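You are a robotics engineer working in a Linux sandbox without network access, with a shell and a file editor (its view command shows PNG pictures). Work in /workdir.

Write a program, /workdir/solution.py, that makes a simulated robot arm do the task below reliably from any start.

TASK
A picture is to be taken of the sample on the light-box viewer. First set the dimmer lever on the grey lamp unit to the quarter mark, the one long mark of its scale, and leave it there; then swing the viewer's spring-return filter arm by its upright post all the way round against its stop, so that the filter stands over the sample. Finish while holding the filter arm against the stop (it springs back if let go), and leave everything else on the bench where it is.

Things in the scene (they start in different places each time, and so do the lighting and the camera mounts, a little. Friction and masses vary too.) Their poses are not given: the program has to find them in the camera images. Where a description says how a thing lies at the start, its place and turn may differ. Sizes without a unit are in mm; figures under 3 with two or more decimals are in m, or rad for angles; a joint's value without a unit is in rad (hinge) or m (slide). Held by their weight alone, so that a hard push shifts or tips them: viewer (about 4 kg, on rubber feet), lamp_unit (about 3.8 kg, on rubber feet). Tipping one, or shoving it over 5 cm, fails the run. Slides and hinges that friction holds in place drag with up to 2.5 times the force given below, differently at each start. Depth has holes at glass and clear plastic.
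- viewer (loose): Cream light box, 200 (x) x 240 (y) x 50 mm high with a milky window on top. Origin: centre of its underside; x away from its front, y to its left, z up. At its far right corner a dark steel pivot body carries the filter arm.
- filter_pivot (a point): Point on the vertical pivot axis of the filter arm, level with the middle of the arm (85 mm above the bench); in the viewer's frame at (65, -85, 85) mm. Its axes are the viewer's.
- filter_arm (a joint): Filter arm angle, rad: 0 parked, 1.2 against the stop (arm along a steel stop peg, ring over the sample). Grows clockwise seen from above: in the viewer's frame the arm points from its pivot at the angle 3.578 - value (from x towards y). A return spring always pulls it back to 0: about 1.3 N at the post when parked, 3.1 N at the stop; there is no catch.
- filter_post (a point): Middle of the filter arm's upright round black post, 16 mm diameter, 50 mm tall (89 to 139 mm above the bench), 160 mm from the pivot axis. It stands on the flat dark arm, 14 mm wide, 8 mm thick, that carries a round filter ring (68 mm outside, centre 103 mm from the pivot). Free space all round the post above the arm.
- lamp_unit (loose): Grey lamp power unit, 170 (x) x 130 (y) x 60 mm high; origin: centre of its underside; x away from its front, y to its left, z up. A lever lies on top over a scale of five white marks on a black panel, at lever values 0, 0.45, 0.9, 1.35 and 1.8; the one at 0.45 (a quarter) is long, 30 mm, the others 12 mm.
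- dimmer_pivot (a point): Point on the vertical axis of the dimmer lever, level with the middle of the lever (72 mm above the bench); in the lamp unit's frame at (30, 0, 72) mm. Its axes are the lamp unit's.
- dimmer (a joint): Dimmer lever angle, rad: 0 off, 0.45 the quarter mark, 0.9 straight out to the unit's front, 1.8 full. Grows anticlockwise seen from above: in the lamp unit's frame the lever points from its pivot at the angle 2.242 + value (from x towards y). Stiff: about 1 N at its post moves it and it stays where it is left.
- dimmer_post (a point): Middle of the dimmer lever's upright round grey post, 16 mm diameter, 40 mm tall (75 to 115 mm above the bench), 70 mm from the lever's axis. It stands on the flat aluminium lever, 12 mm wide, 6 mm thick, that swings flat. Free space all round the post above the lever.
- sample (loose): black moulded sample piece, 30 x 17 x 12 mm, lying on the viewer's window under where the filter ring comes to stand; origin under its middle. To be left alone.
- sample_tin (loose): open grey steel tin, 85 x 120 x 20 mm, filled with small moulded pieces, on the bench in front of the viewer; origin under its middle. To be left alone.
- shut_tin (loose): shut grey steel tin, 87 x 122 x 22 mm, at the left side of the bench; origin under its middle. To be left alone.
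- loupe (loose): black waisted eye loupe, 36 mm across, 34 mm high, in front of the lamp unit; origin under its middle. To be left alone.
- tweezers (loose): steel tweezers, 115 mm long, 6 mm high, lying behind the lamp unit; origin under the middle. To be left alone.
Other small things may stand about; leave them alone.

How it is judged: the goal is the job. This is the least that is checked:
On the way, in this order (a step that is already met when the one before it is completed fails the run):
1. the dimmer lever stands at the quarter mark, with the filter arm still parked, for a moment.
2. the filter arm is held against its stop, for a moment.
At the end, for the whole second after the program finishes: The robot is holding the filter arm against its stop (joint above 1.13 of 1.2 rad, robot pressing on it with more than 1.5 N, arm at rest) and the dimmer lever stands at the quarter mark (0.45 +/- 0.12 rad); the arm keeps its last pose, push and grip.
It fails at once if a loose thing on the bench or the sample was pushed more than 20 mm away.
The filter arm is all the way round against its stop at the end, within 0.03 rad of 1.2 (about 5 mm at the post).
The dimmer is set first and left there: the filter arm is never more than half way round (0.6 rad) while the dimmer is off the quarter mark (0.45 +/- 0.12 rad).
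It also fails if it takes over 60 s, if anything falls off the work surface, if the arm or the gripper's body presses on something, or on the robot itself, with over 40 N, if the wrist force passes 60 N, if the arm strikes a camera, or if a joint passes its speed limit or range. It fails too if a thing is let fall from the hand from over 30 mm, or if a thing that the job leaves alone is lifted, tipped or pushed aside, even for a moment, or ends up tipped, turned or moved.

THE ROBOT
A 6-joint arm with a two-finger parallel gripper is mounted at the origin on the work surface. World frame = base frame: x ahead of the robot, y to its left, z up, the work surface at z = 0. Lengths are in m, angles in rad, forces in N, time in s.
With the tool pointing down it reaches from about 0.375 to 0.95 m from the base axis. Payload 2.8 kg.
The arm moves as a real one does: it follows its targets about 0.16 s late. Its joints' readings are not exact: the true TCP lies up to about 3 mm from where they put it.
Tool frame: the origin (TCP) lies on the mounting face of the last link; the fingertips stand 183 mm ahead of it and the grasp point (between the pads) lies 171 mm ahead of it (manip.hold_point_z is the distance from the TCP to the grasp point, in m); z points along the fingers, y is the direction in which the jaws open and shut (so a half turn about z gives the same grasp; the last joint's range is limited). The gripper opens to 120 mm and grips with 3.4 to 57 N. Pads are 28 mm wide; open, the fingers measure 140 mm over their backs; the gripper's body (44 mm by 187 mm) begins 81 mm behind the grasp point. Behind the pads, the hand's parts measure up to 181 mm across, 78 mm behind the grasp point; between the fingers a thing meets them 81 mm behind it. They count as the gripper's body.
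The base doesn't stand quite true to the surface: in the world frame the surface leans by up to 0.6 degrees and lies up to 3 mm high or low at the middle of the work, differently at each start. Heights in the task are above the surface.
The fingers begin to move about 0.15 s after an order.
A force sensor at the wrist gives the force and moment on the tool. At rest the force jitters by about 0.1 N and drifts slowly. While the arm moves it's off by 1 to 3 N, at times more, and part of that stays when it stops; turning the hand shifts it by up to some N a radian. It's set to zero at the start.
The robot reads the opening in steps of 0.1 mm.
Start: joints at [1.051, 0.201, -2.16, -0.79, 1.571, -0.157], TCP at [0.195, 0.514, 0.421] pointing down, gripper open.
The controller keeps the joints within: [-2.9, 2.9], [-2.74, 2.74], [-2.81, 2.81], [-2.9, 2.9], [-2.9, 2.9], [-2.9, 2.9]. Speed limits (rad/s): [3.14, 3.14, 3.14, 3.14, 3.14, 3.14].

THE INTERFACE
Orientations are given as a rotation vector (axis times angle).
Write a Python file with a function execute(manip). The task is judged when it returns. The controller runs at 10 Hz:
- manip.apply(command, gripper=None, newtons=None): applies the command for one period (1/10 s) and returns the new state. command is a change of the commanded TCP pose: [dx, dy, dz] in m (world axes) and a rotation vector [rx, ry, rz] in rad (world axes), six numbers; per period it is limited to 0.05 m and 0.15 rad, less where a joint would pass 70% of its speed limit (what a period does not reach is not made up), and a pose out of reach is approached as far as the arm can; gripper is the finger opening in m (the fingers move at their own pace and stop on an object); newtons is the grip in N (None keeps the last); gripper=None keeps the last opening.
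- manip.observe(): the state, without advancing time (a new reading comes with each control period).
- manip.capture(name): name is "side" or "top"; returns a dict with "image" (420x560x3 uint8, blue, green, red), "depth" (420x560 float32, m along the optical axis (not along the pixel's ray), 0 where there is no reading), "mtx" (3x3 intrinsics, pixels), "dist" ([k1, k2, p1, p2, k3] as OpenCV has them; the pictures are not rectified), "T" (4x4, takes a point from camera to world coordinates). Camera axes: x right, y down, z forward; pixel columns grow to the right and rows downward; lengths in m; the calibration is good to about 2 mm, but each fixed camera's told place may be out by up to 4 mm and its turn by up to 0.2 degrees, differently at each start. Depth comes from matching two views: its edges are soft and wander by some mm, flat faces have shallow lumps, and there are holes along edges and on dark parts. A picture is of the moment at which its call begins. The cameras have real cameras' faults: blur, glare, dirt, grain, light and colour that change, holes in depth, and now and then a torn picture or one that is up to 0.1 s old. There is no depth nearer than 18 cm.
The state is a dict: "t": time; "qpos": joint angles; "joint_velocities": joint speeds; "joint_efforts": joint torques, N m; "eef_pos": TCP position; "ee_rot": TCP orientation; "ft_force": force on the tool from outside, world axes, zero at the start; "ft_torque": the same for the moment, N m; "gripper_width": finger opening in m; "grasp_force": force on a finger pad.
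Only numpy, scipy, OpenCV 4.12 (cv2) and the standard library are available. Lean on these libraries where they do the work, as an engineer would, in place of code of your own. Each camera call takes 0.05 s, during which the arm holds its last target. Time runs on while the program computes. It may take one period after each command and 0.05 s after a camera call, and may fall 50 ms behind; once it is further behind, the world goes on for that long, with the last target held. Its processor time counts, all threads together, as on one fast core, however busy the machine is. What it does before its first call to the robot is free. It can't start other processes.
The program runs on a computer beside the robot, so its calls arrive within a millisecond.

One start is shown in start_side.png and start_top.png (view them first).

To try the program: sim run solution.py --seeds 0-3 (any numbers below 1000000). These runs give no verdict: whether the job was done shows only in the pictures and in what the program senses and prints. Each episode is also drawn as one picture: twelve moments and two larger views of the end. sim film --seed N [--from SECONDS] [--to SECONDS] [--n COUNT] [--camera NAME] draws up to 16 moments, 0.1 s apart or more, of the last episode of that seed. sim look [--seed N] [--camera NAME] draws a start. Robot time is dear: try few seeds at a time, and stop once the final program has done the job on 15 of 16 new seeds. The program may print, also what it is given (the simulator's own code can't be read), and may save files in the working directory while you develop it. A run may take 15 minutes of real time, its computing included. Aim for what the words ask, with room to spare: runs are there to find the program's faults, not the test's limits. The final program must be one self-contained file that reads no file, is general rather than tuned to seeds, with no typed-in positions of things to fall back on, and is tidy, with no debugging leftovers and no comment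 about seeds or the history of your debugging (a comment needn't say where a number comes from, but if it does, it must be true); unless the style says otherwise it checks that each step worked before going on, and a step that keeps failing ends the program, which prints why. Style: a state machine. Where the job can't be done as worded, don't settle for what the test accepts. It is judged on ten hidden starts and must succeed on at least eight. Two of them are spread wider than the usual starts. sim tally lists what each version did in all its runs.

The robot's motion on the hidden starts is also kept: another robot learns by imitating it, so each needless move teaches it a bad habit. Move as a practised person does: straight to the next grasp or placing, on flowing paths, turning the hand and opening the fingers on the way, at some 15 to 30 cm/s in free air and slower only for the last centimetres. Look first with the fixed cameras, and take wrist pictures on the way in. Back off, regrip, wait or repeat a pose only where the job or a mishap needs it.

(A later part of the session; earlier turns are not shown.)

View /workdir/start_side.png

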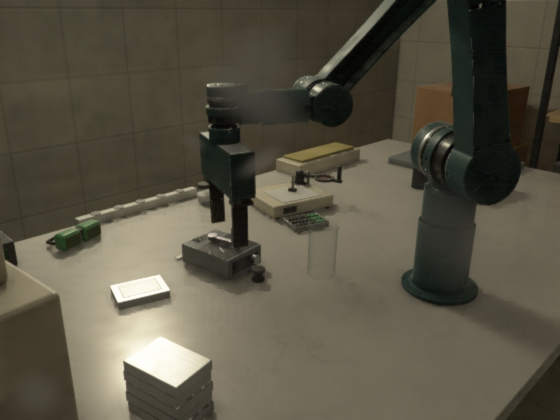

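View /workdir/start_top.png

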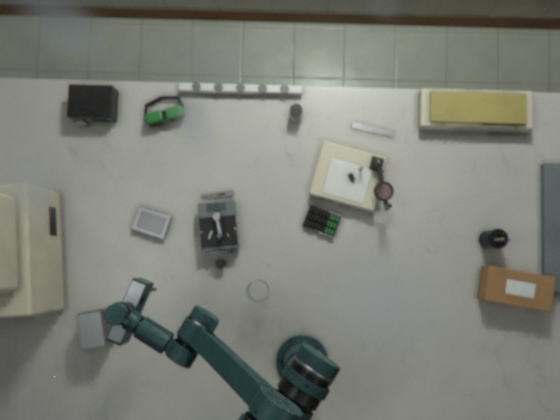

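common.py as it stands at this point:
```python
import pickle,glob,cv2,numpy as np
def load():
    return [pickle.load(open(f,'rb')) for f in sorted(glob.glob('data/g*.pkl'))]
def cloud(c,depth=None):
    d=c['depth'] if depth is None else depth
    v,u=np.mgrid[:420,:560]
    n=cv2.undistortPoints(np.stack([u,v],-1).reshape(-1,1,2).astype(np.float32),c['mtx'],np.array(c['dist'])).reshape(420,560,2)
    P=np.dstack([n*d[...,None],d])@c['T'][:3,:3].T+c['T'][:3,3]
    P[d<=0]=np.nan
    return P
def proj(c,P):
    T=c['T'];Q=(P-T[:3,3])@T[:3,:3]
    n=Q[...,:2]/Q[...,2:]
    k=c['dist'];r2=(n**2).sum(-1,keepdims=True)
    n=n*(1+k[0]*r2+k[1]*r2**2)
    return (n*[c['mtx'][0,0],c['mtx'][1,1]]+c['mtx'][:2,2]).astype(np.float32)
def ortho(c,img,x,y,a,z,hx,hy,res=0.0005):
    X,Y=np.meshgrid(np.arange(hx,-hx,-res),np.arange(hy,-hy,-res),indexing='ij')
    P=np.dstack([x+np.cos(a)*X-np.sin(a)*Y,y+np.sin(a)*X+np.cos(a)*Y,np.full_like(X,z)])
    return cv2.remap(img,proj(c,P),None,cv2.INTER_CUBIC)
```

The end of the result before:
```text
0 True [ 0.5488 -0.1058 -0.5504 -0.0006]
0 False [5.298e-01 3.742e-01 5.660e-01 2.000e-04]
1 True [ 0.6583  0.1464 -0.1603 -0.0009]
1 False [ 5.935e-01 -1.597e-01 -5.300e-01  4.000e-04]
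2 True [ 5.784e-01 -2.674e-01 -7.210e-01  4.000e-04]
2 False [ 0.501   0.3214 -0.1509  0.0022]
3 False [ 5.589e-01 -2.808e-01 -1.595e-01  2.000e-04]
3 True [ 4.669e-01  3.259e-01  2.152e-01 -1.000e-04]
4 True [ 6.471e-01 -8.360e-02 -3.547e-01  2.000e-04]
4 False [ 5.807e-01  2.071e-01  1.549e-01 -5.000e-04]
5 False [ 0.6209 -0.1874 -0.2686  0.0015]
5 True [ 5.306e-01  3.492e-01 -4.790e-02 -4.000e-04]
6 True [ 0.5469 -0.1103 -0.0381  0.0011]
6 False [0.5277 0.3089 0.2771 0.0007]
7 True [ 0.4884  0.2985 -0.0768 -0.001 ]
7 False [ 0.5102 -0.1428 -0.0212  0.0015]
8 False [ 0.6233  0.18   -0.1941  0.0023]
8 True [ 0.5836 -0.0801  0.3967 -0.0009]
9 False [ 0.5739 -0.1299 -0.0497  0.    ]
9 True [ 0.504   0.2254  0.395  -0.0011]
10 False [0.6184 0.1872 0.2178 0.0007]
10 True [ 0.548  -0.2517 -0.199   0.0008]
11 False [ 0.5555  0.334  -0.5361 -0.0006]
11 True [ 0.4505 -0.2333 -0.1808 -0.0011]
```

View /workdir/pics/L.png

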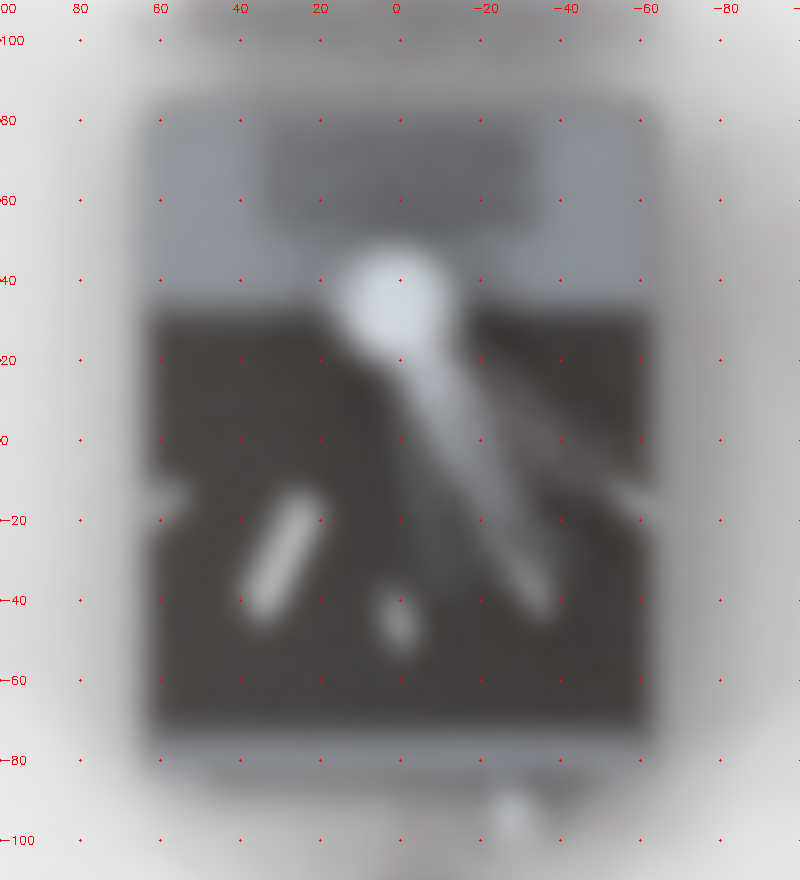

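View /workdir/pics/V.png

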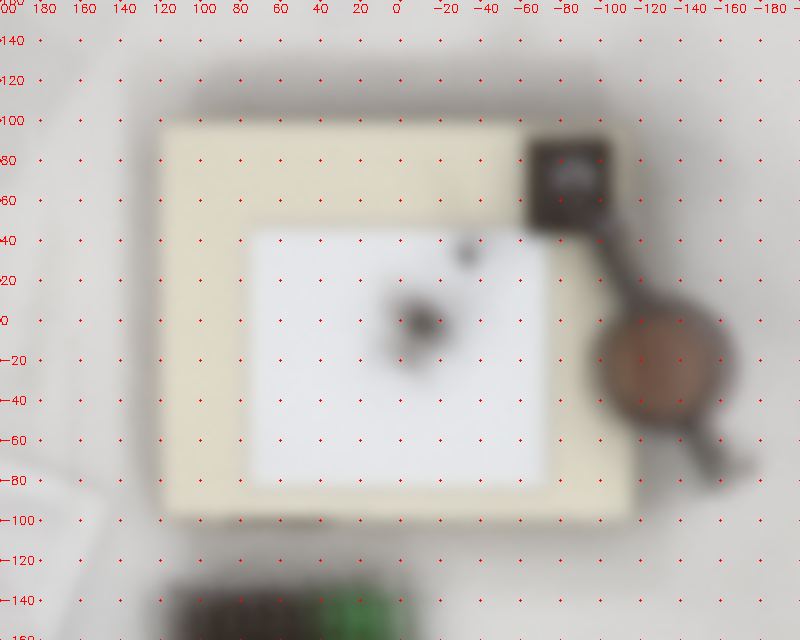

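```bash
cd /workdir; cat > vision_part.py <<'E'
import cv2
import numpy as np
from scipy.optimize import least_squares
from scipy.spatial.transform import Rotation
from scipy.special import ndtr

cv2.setNumThreads(1)

class Mishap(Exception):
    """A step did not work; the text says why."""

def heading(angle):
    return np.array([np.cos(angle), np.sin(angle)])

def turned(points, angle):
    """Points (..., 2) turned anticlockwise about the origin."""
    c, s = np.cos(angle), np.sin(angle)
    return points @ np.array([[c, s], [-s, c]])

class Lever:
    def __init__(self, pivot, zero, sense, radius, grip_height):
        self.pivot, self.zero, self.sense, self.radius, self.grip_height = np.array(pivot), zero, sense, radius, grip_height
    def angle(self, value):
        return self.zero + self.sense * value
    def point(self, value, radius=None):
        return self.pivot + (radius or self.radius) * heading(self.angle(value))

DIMMER = Lever((0.030, 0.0), 2.242, 1, 0.070, 0.101)
FILTER = Lever((0.065, -0.085), 3.578, -1, 0.160, 0.119)
LAMP_SIZE = (0.170, 0.130, 0.060)
VIEWER_SIZE = (0.200, 0.240, 0.050)
QUARTER=0.45

class View:
    """Several pictures of the top camera merged into one."""

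    def __init__(self, shots):
        first = shots[0]
        self.mtx, self.dist = first["mtx"], np.asarray(first["dist"], float)
        self.turn, self.eye = first["T"][:3, :3], first["T"][:3, 3]
        self.images = np.array([s["image"] for s in shots])
        self.depths = np.array([s["depth"] for s in shots])

    def pixels(self, points):
        local = (np.reshape(points, (-1, 3)) - self.eye) @ self.turn
        return cv2.projectPoints(local, np.zeros(3), np.zeros(3), self.mtx, self.dist)[0].reshape(-1, 2)

    def patch(self, centre, half):
        """Rays, colours and depths of the pixels that see a level square about a point."""
        corners = self.pixels([np.add(centre, (a, b, 0)) for a in (-half, half) for b in (-half, half)])
        size = self.depths.shape[:0:-1]
        (u0, v0), (u1, v1) = np.clip([corners.min(0), corners.max(0) + 1], 0, size).astype(int)
        grid = np.dstack(np.meshgrid(np.arange(u0, u1), np.arange(v0, v1))).astype(np.float32)
        flat = cv2.undistortPoints(grid.reshape(-1, 1, 2), self.mtx, self.dist).reshape(-1, 2)
        rays = np.c_[flat, np.ones(len(flat))] @ self.turn.T
        colour = np.median(self.images[:, v0:v1, u0:u1], axis=0).reshape(-1, 3)
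        depths = self.depths[:, v0:v1, u0:u1]
        count = (depths > 0).sum(0)
        depth = np.where(count > 0, depths.sum(0) / np.maximum(count, 1), np.nan).ravel()
        return rays, colour, depth

    def hit(self, rays, z):
        """Where rays cross the level z."""
        return self.eye[:2] + rays[:, :2] * ((z - self.eye[2]) / rays[:, 2])[:, None]

WORK_CENTRE = np.array([0.55, 0.0])

class Bench:
    def __init__(self, view):
        rays, _, depth = view.patch([*WORK_CENTRE, 0], 0.7)
        points = view.eye + rays * depth[:, None]
        points = points[np.isfinite(depth)]
        basis = np.c_[points[:, :2] - WORK_CENTRE, np.ones(len(points))]
        near = np.flatnonzero((abs(basis[:, 0]) < 0.3) & (abs(basis[:, 1]) < 0.55))[::5]
        plane = np.array([0, 0, np.median(points[near, 2])])
        for band in (0.02, 0.008, 0.005):
            flat = near[abs(points[near, 2] - basis[near] @ plane) < band]
            plane = np.linalg.lstsq(basis[flat], points[flat, 2], rcond=None)[0]
        self.slope = plane[:2]
        self.depth_scale = view.eye[2] / (view.eye[2] - plane[2])
        points = view.eye + (points - view.eye) * self.depth_scale
        self.xy, self.height = points[:, :2], points[:, 2] - self.level(points[:, :2])

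    def level(self, xy):
        return (xy - WORK_CENTRE) @ self.slope

    def heights(self, view, rays, depth):
        points = view.eye + rays * (depth * self.depth_scale)[:, None]
        return points[:, 2] - self.level(points[:, :2])

def band(offset, half, blur):
    return ndtr((half - offset) / blur) - ndtr((-half - offset) / blur)

def rectangle(uv, centre, size, blur, angle=0.0):
    local = turned(uv - centre, -angle)
    return band(local[:, 0], size[0] / 2, blur) * band(local[:, 1], size[1] / 2, blur)

def disc(uv, centre, radius, blur):
    return band(np.hypot(*(uv - centre).T), radius, blur)

def spoke(uv, lever, value, inner, outer, width, blur):
    return rectangle(uv, lever.point(value, (inner + outer) / 2), (outer - inner, width), blur, lever.angle(value))

CELL = 0.006
def box_candidates(bench, size):
    """Poses (x, y, yaw) at which the height map looks most like a box of this size."""
    low = np.array([0.1, -0.75]); shape=(160, 250)
    cell = np.floor((bench.xy - low) / CELL).astype(int)
    keep = ((cell >= 0) & (cell < shape)).all(1)
    index = np.ravel_multi_index(cell[keep].T, shape)
    height = bench.height[keep]
    vote = np.where(abs(height - size[2]) < 0.016, 1.0, np.where(height < size[2], -1.0, 0.0))
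    votes = np.bincount(index, vote, np.prod(shape)) / np.maximum(np.bincount(index, None, np.prod(shape)), 1)
    votes = votes.reshape(shape).astype(np.float32)
    reach = int(np.hypot(*size[:2]) / 2 / CELL) + 5
    uv = np.mgrid[-reach:reach + 1, -reach:reach + 1].reshape(2, -1).T * CELL
    found = []
    for yaw in np.arange(-np.pi / 2, np.pi / 2, np.pi / 30):
        inside = rectangle(uv, 0, size, CELL / 2, yaw)
        rim = rectangle(uv, 0, np.add(size, 0.05), CELL / 2, yaw) - inside
        kernel = (inside / inside.sum() - rim / rim.sum()).reshape(2 * reach + 1, -1) / 2
        _, score, _, (j, i) = cv2.minMaxLoc(cv2.filter2D(votes, -1, kernel.astype(np.float32), borderType=cv2.BORDER_CONSTANT))
        found.append((score, np.r_[low + (np.array([i, j]) + 0.5) * CELL, yaw]))
    return max(found, key=lambda f: f[0])

def lamp_layers(at, value, blur):
    top = at(0.060)
    marks = sum(spoke(top, DIMMER, v, 0.069, 0.081, 0.003, blur) for v in (0, 0.9, 1.35, 1.8))
    post = DIMMER.point(value)
    return [disc(at(0.115), post, 0.008, blur),
            np.max([disc(at(z), post, 0.008, blur) for z in (0.078, 0.090, 0.102)], axis=0),
            disc(at(0.077), DIMMER.pivot, 0.014, blur),
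            spoke(at(0.074), DIMMER, value, 0, DIMMER.radius, 0.012, blur),
            spoke(top, DIMMER, QUARTER, 0.051, 0.081, 0.005, blur),
            marks,
            rectangle(top, (-0.021, 0), (0.106, 0.2), blur),
            rectangle(top, (0.065, 0), (0.030, 0.070), blur)]

def viewer_layers(at, value, blur):
    arm, top = at(0.087), at(0.050)
    ring, post = FILTER.point(value, 0.103), FILTER.point(value)
    return [np.max([disc(at(z), post, 0.008, blur) for z in (0.092, 0.107, 0.122, 0.137)], axis=0),
            disc(arm, ring, 0.027, blur),
            disc(arm, ring, 0.034, blur),
            spoke(arm, FILTER, value, 0, FILTER.radius, 0.014, blur),
            np.max([rectangle(at(z), FILTER.pivot, (0.042, 0.042), blur) for z in (0.055, 0.080)], axis=0),
            rectangle(top, (-0.019, 0), (0.128, 0.150), blur),
            rectangle(top, 0, VIEWER_SIZE, blur)]

def misfit(view, rays, colour, level, layers, pose, value, blur):
    def at(z):
        return turned(view.hit(rays, level + z) - pose[:2], -pose[2])
    free, columns = np.ones(len(rays)), []
    for cover in layers(at, value, blur):
        columns.append(free * cover)
        free = free * (1 - cover)
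    u, v = (rays[:, :2] - rays[:, :2].mean(0)).T * 20
    basis = np.column_stack(columns + [free, u, v, u * u, u * v, v * v])
    paint = np.linalg.solve(basis.T @ basis + 1e-3 * np.eye(basis.shape[1]), basis.T @ colour)
    return (basis @ paint - colour) / colour.std(0).mean(), paint
E
cat > t1.py <<'E'
from common import load, ortho
from vision_part import *
import time
D=load();out=[]
for i,d in enumerate(D):
    t=time.process_time()
    view=View(d['top']);b=Bench(view);t1=time.process_time()
    for size,lay in ((LAMP_SIZE,lamp_layers),(VIEWER_SIZE,viewer_layers)):
        t=time.process_time()
        sc,p=box_candidates(b,size);t1=time.process_time()
        lv=b.level(p[:2])
        rays,col,dep=view.patch([*p[:2],lv+size[2]],.2)
        h=b.heights(view,rays,dep);xy=view.hit(rays,lv+size[2]);ok=np.isfinite(h)&(rectangle(xy,p[:2],np.add(size,.05),.001,p[2])>.5)
        p=least_squares(lambda q:size[2]*rectangle(xy[ok],q[:2],size,.005,q[2])-h[ok],p,loss='cauchy',f_scale=.008,x_scale=[.01,.01,.1]).x
        uv=turned(xy-p[:2],-p[2])
        if lay is lamp_layers:
            m=(abs(uv[:,0])<.078)&(abs(uv[:,1])<.057)
            vs=np.arange(0,1.81,.1)
            v0=vs[np.argmin([np.sum(misfit(view,rays[m],col[m],lv,lay,p,v,.003)[0]**2) for v in vs])]
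            r=least_squares(lambda q:misfit(view,rays[m],col[m],lv,lay,q[:3],q[3],q[4])[0].ravel(),[*p,v0,.003],x_scale=[.001,.001,.01,.01,.001],loss='soft_l1',f_scale=.2,ftol=1e-4)
            q=r.x
        else:
            m=((abs(uv[:,0])<.093)&(abs(uv[:,1])<.113))|(spoke(turned(view.hit(rays,lv+.087)-p[:2],-p[2]),FILTER,0,0,.185,.09,.001)>.5)
            r=least_squares(lambda q:misfit(view,rays[m],col[m],lv,lay,q[:3],0,q[3])[0].ravel(),[*p,.003],x_scale=[.001,.001,.01,.001],loss='soft_l1',f_scale=.2,ftol=1e-4)
            q=r.x
        print(i,lay.__name__[:4],round(sc,2),p.round(4),'diff',((q[:3]-p)*1000).round(1),q[3:].round(4),'rms',r.fun.std().round(2),round(t1-t,3),round(time.process_time()-t1,3))
        R=np.zeros(len(rays));R[m]=r.fun.reshape(-1,3).mean(1)
        im=np.full((360,400,3),128,np.uint8);s=1000 if lay is viewer_layers else 2000
        for (a,c),e in zip(uv[m],R[m]): cv2.circle(im,(int(200-c*s),int(180-a*s)),s//500+1,[float(np.clip(128+e*150,0,255))]*3,-1)
        out.append(im)
cv2.imwrite('pics/a.png',np.vstack([np.hstack(out[i:i+6]) for i in range(0,24,6)]))
E
OMP_NUM_THREADS=1 python3 t1.py
```

View /workdir/pics/a.png

```text
0 lamp 0.85 [0.5298 0.3742 0.5671] diff [  0.6   2.8 -12.4] [1.6948 0.003 ] rms 0.25 0.093 0.095
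0 view 0.83 [ 0.5488 -0.106  -0.5515] diff [-0.1  0.7 -8.2] [0.0048] rms 0.36 0.072 0.113
1 lamp 0.87 [ 0.5935 -0.1598 -0.5284] diff [ 1.6 -1.4 -9.9] [1.0141 0.0031] rms 0.19 0.09 0.106
1 view 0.83 [ 0.6584  0.146  -0.1607] diff [  0.9   0.1 -16.4] [0.0047] rms 0.37 0.076 0.117
2 lamp 0.86 [ 0.5016  0.321  -0.155 ] diff [ 2.   3.3 10.2] [1.5028 0.0033] rms 0.21 0.095 0.102
2 view 0.83 [ 0.5786 -0.2673 -0.7212] diff [1.9 1.8 4.6] [0.005] rms 0.35 0.077 0.118
3 lamp 0.87 [ 0.559  -0.2808 -0.1588] diff [  1.2   0.5 -15. ] [1.0669 0.0035] rms 0.17 0.095 0.114
3 view 0.82 [0.4669 0.3259 0.2154] diff [  3.    4.7 -46.7] [0.0051] rms 0.4 0.075 0.116
4 lamp 0.87 [0.5807 0.2071 0.1529] diff [ -0.1  -0.8 -10.6] [1.4059 0.0032] rms 0.16 0.096 0.099
4 view 0.82 [ 0.6473 -0.0836 -0.3554] diff [ 2.4  2.7 14.2] [0.0043] rms 0.37 0.071 0.127
5 lamp 0.87 [ 0.6216 -0.1873 -0.2806] diff [-0.2 -1.6 18.2] [1.7278 0.0035] rms 0.21 0.094 0.102
5 view 0.81 [ 0.5305  0.3491 -0.0472] diff [  4.7   0.3 -32. ] [0.0049] rms 0.33 0.072 0.134
6 lamp 0.87 [0.5272 0.3089 0.2775] diff [2.5 3.7 1.9] [1.0905 0.0035] rms 0.18 0.094 0.115
6 view 0.82 [ 0.547  -0.1094 -0.041 ] diff [-0.6 -2.4 -2.2] [0.0046] rms 0.38 0.073 0.139
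7 lamp 0.88 [ 0.5105 -0.1434 -0.0096] diff [ -0.6  -0.4 -25.7] [1.3579 0.0033] rms 0.15 0.091 0.113
7 view 0.83 [ 0.4883  0.2981 -0.0783] diff [  1.   1. -34.] [0.0064] rms 0.42 0.075 0.181
8 lamp 0.87 [ 0.6233  0.181  -0.1845] diff [ 0.7 -0.4 -4.3] [1.3585 0.003 ] rms 0.16 0.086 0.11
8 view 0.82 [ 0.5837 -0.0803  0.3977] diff [-1.4  1.8 14.8] [0.0043] rms 0.36 0.073 0.095
9 lamp 0.85 [ 0.5739 -0.1299 -0.0496] diff [-2.7 -0.4 20.5] [1.2937 0.0036] rms 0.21 0.089 0.108
9 view 0.83 [0.5042 0.2254 0.396 ] diff [  2.2   2.8 -43.2] [0.0045] rms 0.35 0.071 0.131
10 lamp 0.87 [0.6186 0.187  0.2243] diff [-0.5  1.3 30.8] [1.6897 0.0036] rms 0.2 0.095 0.099
10 view 0.83 [ 0.5481 -0.2514 -0.196 ] diff [-1.   0.4 24.7] [0.0045] rms 0.34 0.075 0.137
11 lamp 0.86 [ 0.5556  0.3341 -0.5335] diff [ 0.6  2.5 21.7] [1.4586 0.0033] rms 0.19 0.09 0.116
11 view 0.83 [ 0.4502 -0.2338 -0.1796] diff [-0.4  3.3 33.9] [0.0042] rms 0.37 0.072 0.139
```

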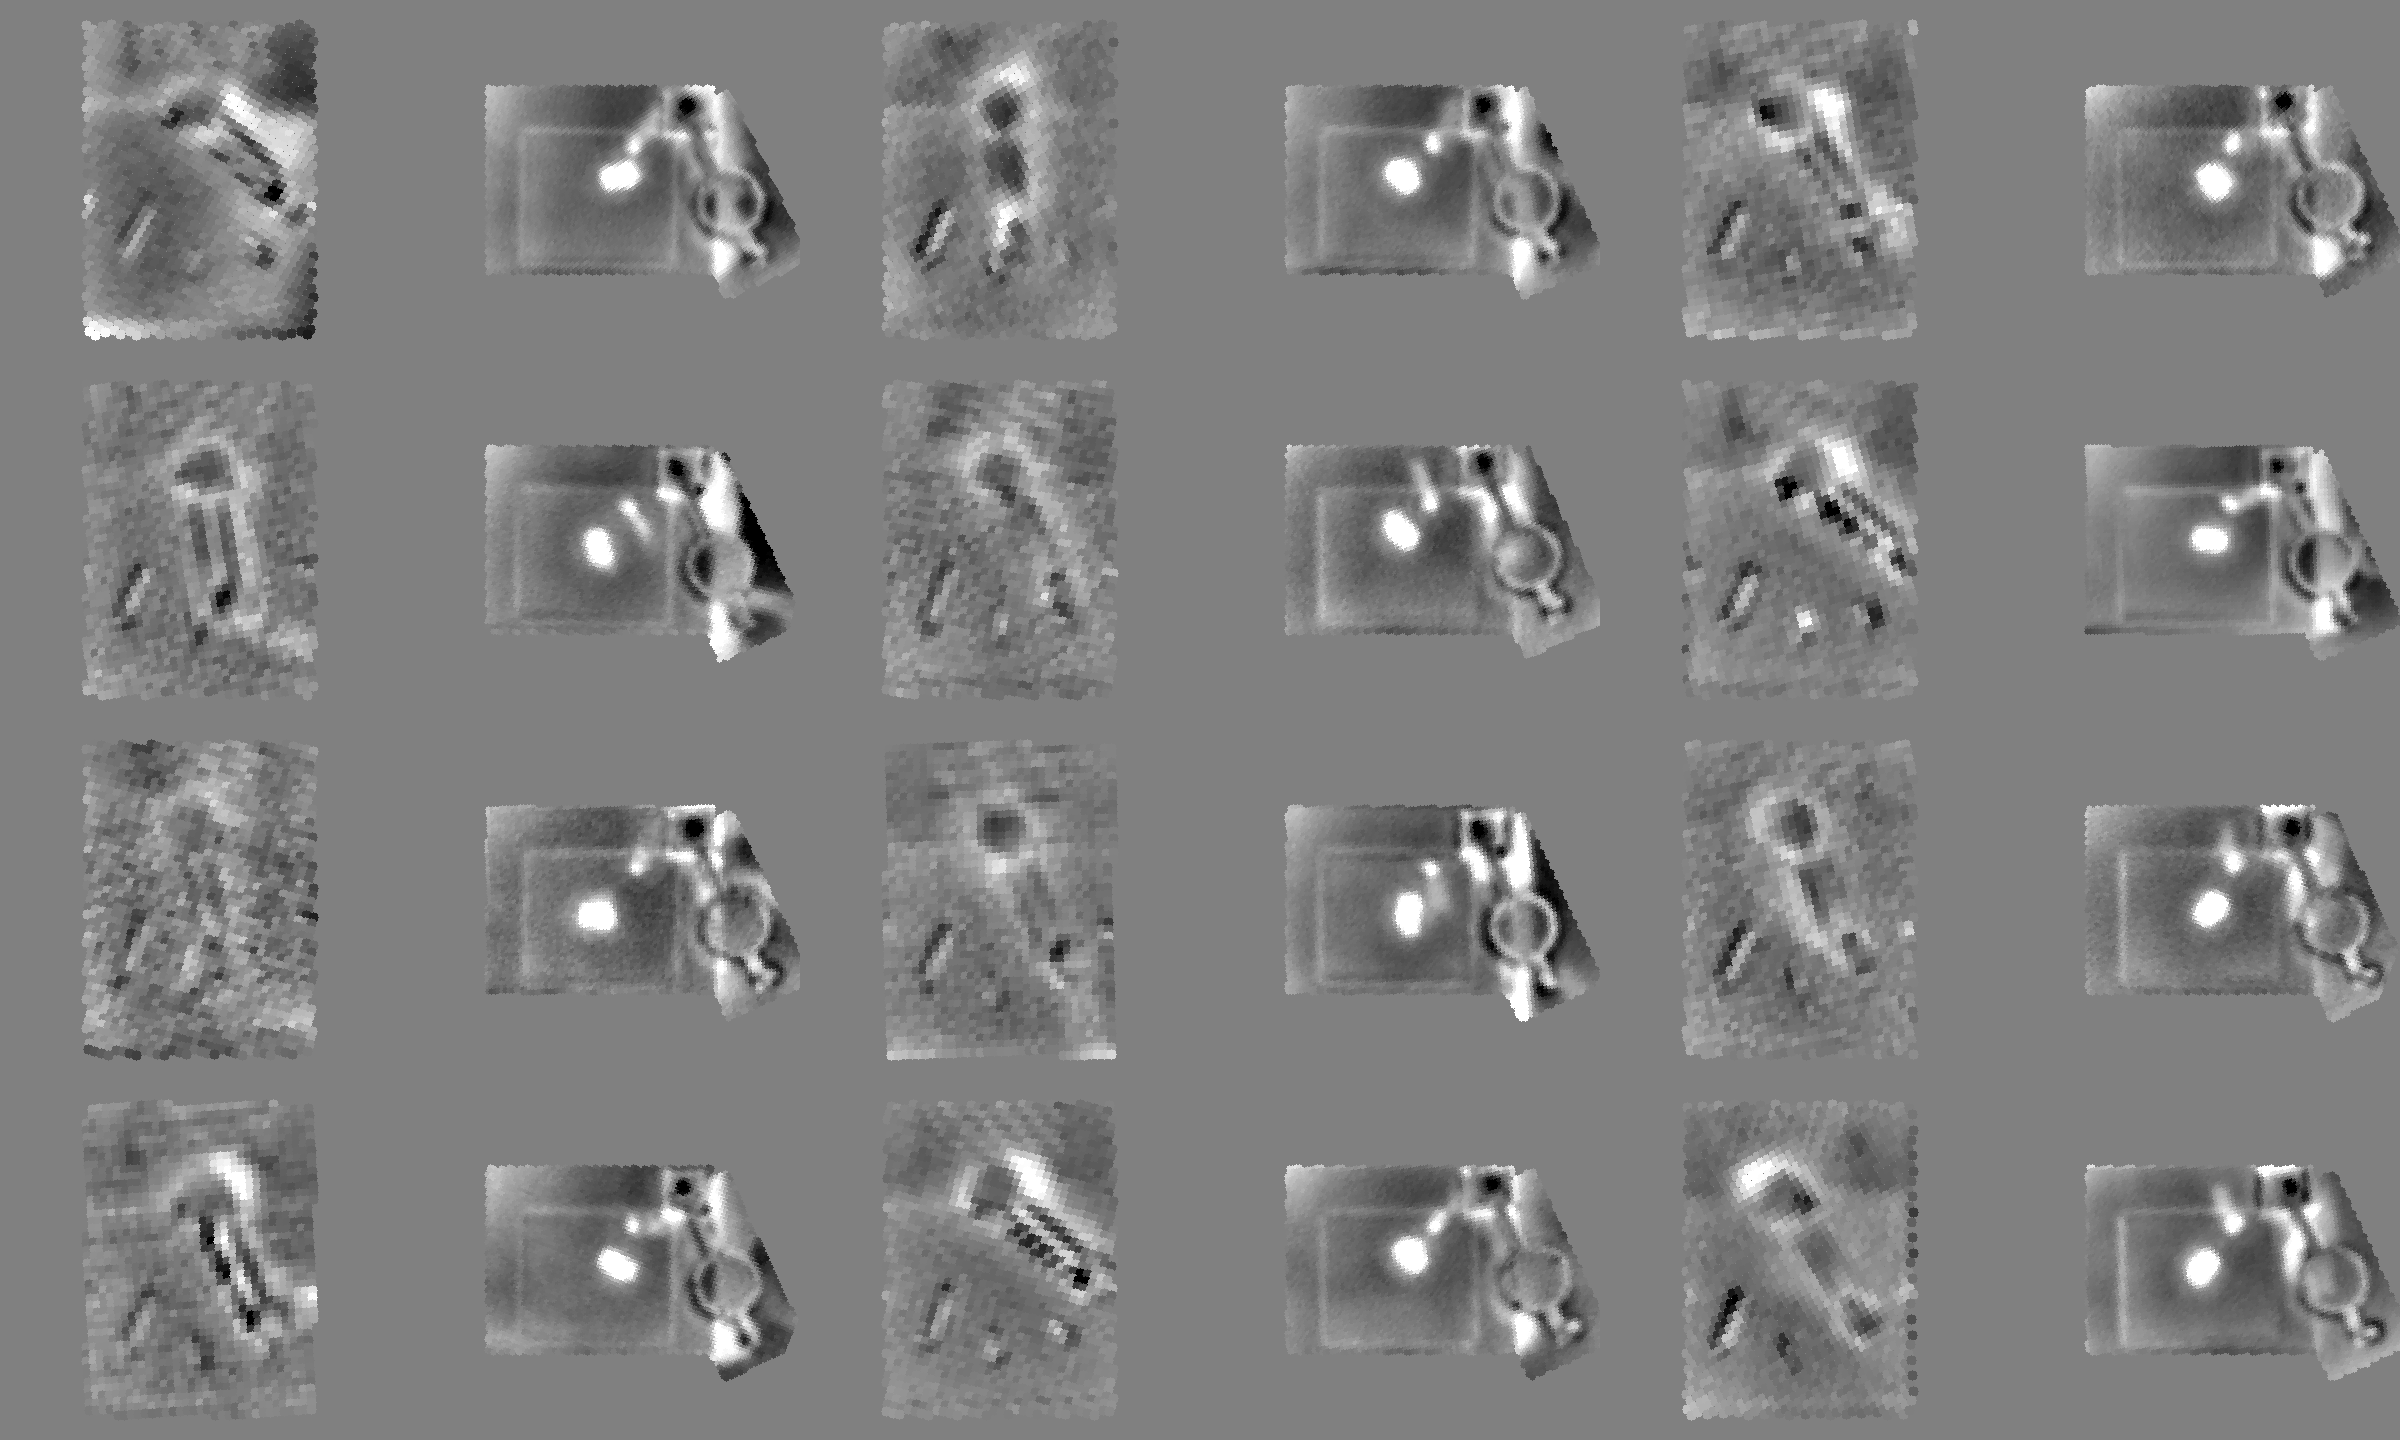

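```bash
cd /workdir; cat > t2.py <<'E'
from common import load, ortho
from vision_part import *
import time
from scipy.spatial import cKDTree
D=load()
LP=dict(hubz=.077,hubr=.014,levw=.012,l0=.051,l1=.081,lw=.005,s0=.069,s1=.081,p0=-.074,p1=.032,v0=.05,v1=.08,vw=.07)
VP=dict(ri=.027,ro=.034,bx=.042,by=.042,bz=.08,w0=-.083,w1=.045,ww=.15,aw=.014)
def lamp(at,value,blur,g):
    top = at(0.060)
    marks = sum(spoke(top, DIMMER, v, g['s0'], g['s1'], 0.003, blur) for v in (0, 0.9, 1.35, 1.8))
    post = DIMMER.point(value)
    return [disc(at(0.115), post, 0.008, blur),
            np.max([disc(at(z), post, 0.008, blur) for z in (0.078, 0.090, 0.102)], axis=0),
            disc(at(g['hubz']), DIMMER.pivot, g['hubr'], blur),
            spoke(at(0.074), DIMMER, value, 0, DIMMER.radius, g['levw'], blur),
            spoke(top, DIMMER, QUARTER, g['l0'], g['l1'], g['lw'], blur),
            marks,
            rectangle(top, ((g['p0']+g['p1'])/2, 0), (g['p1']-g['p0'], 0.2), blur),
            rectangle(top, ((g['v0']+g['v1'])/2, 0), (g['v1']-g['v0'], g['vw']), blur)]
def viewer(at,value,blur,g):
    arm, top = at(0.087), at(0.050)
    ring, post = FILTER.point(0, 0.103), FILTER.point(0)
    return [np.max([disc(at(z), post, 0.008, blur) for z in (0.092, 0.107, 0.122, 0.137)], axis=0),
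            disc(arm, ring, g['ri'], blur),
            disc(arm, ring, g['ro'], blur),
            spoke(arm, FILTER, 0, 0, FILTER.radius, g['aw'], blur),
            np.max([rectangle(at(z), FILTER.pivot, (g['bx'],g['by']), blur) for z in (0.052, g['bz'])], axis=0),
            rectangle(top, ((g['w0']+g['w1'])/2, 0), (g['w1']-g['w0'], g['ww']), blur),
            rectangle(top, 0, VIEWER_SIZE, blur)]
def mis(view,rays,pairs,dcol,level,layers,q,g):
    at=lambda z: turned(view.hit(rays, level + z) - q[:2], -q[2])
    free, columns = np.ones(len(rays)), []
    for cover in layers(at, q[3], q[4],g):
        columns.append(free * cover); free = free * (1 - cover)
    B=np.column_stack(columns);B=B[pairs[:,0]]-B[pairs[:,1]]
    paint=np.linalg.solve(B.T@B+1e-3*np.eye(B.shape[1]),B.T@dcol)
    return (B@paint-dcol).ravel()
S={0:[],1:[]}
for i,d in enumerate(D):
    view=View(d['top']);b=Bench(view)
    for k,size in enumerate((LAMP_SIZE,VIEWER_SIZE)):
        sc,p=box_candidates(b,size)
        lv=b.level(p[:2])
        rays,col,dep=view.patch([*p[:2],lv+size[2]],.22)
        h=b.heights(view,rays,dep);xy=view.hit(rays,lv+size[2]);ok=np.isfinite(h)&(rectangle(xy,p[:2],np.add(size,.05),.001,p[2])>.5)
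        p=least_squares(lambda q:size[2]*rectangle(xy[ok],q[:2],size,.005,q[2])-h[ok],p,loss='cauchy',f_scale=.008,x_scale=[.01,.01,.1]).x
        uv=turned(xy-p[:2],-p[2])
        if k==0: m=(abs(uv[:,0])<.078)&(abs(uv[:,1])<.057)
        else: m=(((abs(uv[:,0])<.093)&(abs(uv[:,1])<.113))|(spoke(turned(view.hit(rays,lv+.087)-p[:2],-p[2]),FILTER,0,0,.185,.09,.001)>.5))&(np.hypot(*(uv-[0,-.01]).T)>.045)
        rays=rays[m];col=col[m]
        pairs=cKDTree(view.pixels(view.eye+rays)).query_pairs(1.5,output_type='ndarray')
        dc=col[pairs[:,0]]-col[pairs[:,1]];dc=dc.mean(1,keepdims=True) if k==0 else dc;dc/=dc.std()
        S[k].append([view,rays,pairs,dc,lv,p,None])
for k,(lay,g) in enumerate(((lamp,LP),(viewer,VP))):
  for it in range(4):
    for i,s in enumerate(S[k]):
        f=lambda q:mis(*s[:5],lay,q,g)
        if s[6] is None:
            vs=np.arange(0,1.81,.1) if k==0 else [0]
            s[6]=np.r_[s[5],vs[np.argmin([np.sum(f([*s[5],v,.003])**2) for v in vs])],.003]
        t=time.process_time()
        r=least_squares(f,s[6],x_scale=[.001,.001,.01,.01,.001],loss='cauchy',f_scale=.5,ftol=1e-4);s[6]=r.x
        if it in(0,3):print(k,i,((r.x[:3]-s[5])*1000).round(1),r.x[3:].round(4),r.fun.std().round(2),round(time.process_time()-t,2))
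    if it<3:
        r=least_squares(lambda x:np.concatenate([mis(*s[:5],lay,s[6],dict(zip(g,x))) for s in S[k]]),list(g.values()),loss='cauchy',f_scale=.5,ftol=1e-4,x_scale=.001)
        g.update(zip(g,r.x));print({a:round(float(b),4) for a,b in g.items()})
E
OMP_NUM_THREADS=1 python3 t2.py
```

```text
0 0 [  0.8   2.5 -24.9] [1.7041 0.0034] 0.39 0.06
0 1 [ 1.7 -1.7 -8.6] [1.0121 0.0033] 0.31 0.05
0 2 [2.3 2.9 6.3] [1.5005 0.0035] 0.35 0.05
0 3 [  1.2   0.3 -16.9] [1.0646 0.0036] 0.35 0.05
0 4 [ -0.2  -0.9 -13. ] [1.4122 0.0035] 0.32 0.04
0 5 [-0.1 -2.  16.6] [1.7376 0.0037] 0.38 0.05
0 6 [2.4 3.7 3.2] [1.096  0.0037] 0.38 0.06
0 7 [ -0.4  -0.5 -25.5] [1.3514 0.0035] 0.3 0.06
0 8 [ 0.8 -0.2 -0.5] [1.3553 0.0033] 0.3 0.04
0 9 [-2.3 -0.6 21.8] [1.2997 0.0037] 0.41 0.04
0 10 [-0.2  1.2 28.1] [1.7028 0.0038] 0.38 0.05
0 11 [ 0.6  2.6 24.2] [1.4594 0.0033] 0.34 0.04
{'hubz': 0.0771, 'hubr': 0.0131, 'levw': 0.0128, 'l0': 0.0507, 'l1': 0.0822, 'lw': 0.0074, 's0': 0.0692, 's1': 0.0821, 'p0': -0.074, 'p1': 0.0321, 'v0': 0.0498, 'v1': 0.0793, 'vw': 0.0689}
{'hubz': 0.0765, 'hubr': 0.0132, 'levw': 0.013, 'l0': 0.0507, 'l1': 0.0823, 'lw': 0.008, 's0': 0.0692, 's1': 0.0823, 'p0': -0.0741, 'p1': 0.032, 'v0': 0.0498, 'v1': 0.079, 'vw': 0.0689}
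{'hubz': 0.0761, 'hubr': 0.0132, 'levw': 0.013, 'l0': 0.0508, 'l1': 0.0823, 'lw': 0.0082, 's0': 0.0692, 's1': 0.0824, 'p0': -0.0741, 'p1': 0.032, 'v0': 0.0497, 'v1': 0.0789, 'vw': 0.0689}
0 0 [  1.    2.6 -22.7] [1.7016 0.0032] 0.38 0.03
0 1 [ 1.8 -1.7 -9.9] [1.0122 0.0032] 0.28 0.03
0 2 [2.5 3.1 9.1] [1.5005 0.0032] 0.33 0.03
0 3 [  1.4   0.2 -17.4] [1.0653 0.0033] 0.33 0.03
0 4 [ -0.   -0.7 -11.8] [1.4121 0.0033] 0.3 0.03
0 5 [ 0.3 -2.1 17.1] [1.733  0.0034] 0.36 0.03
0 6 [2.5 3.9 4.8] [1.0972 0.0035] 0.37 0.03
0 7 [ -0.1  -0.4 -23.3] [1.3495 0.0032] 0.28 0.03
0 8 [ 1.  -0.1 -0. ] [1.3551 0.0032] 0.28 0.03
0 9 [-2.1 -0.6 22.8] [1.3006 0.0035] 0.4 0.03
0 10 [ 0.   1.3 30.4] [1.7013 0.0035] 0.36 0.03
0 11 [ 0.9  2.7 25. ] [1.4597 0.0031] 0.32 0.03
1 0 [-0.2  0.2 -1.6] [0.0109 0.0034] 0.54 0.11
1 1 [ 0.9  0.4 -5.4] [-0.0497  0.0034] 0.55 0.14
1 2 [ 1.7  1.2 19. ] [0.     0.0036] 0.58 0.19
1 3 [  0.9   4.5 -24.2] [0.     0.0035] 0.62 0.23
1 4 [ 2.7  2.6 16.7] [0.0471 0.0035] 0.48 0.2
1 5 [2.  0.5 2.4] [0.     0.0037] 0.59 0.15
1 6 [-1.  -2.7 -0.5] [0.     0.0036] 0.48 0.14
1 7 [ -0.2   0.8 -10.8] [0.     0.0035] 0.61 0.17
1 8 [-0.8  1.4 13.1] [0.     0.0036] 0.5 0.14
1 9 [  0.4   1.9 -13.2] [-5.5347e+00  3.4000e-03] 0.58 0.22
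1 10 [-0.2 -0.1 24.1] [0.     0.0038] 0.55 0.21
1 11 [ 0.5  2.3 27. ] [0.0383 0.0035] 0.5 0.19
{'ri': 0.0257, 'ro': 0.0337, 'bx': 0.0477, 'by': 0.0419, 'bz': 0.0657, 'w0': -0.0824, 'w1': 0.0436, 'ww': 0.146, 'aw': 0.0148}
{'ri': 0.0257, 'ro': 0.0337, 'bx': 0.0483, 'by': 0.0422, 'bz': 0.0616, 'w0': -0.0828, 'w1': 0.0431, 'ww': 0.146, 'aw': 0.0148}
{'ri': 0.0257, 'ro': 0.0337, 'bx': 0.0486, 'by': 0.0424, 'bz': 0.0594, 'w0': -0.0831, 'w1': 0.0428, 'ww': 0.146, 'aw': 0.0148}
1 0 [ 0.8 -0.4 -7.6] [0.0081 0.0034] 0.51 0.11
1 1 [ 1.9  0.3 -8.5] [-0.0627  0.0034] 0.52 0.08
1 2 [ 2.5  0.5 13.7] [0.0181 0.0036] 0.54 0.08
1 3 [  1.1   5.  -23.1] [0.     0.0035] 0.59 0.08
1 4 [3.7 1.8 8.5] [0.0345 0.0035] 0.45 0.08
1 5 [2.5 1.1 4. ] [6.3661e+00 3.7000e-03] 0.56 0.11
1 6 [ 0.1 -3.1 -7.1] [5.5712e+00 3.6000e-03] 0.46 0.09
1 7 [-0.4  1.3 -7.2] [0.0028 0.0036] 0.58 0.08
1 8 [0.6 1.6 4. ] [0.     0.0035] 0.45 0.12
1 9 [  1.    2.4 -17. ] [2.3043 0.0034] 0.56 0.09
1 10 [ 0.9 -0.5 17.3] [-6.04e+00  3.60e-03] 0.5 0.09
1 11 [ 1.7  1.8 19.6] [-5.0371e+00  3.5000e-03] 0.43 0.11
```

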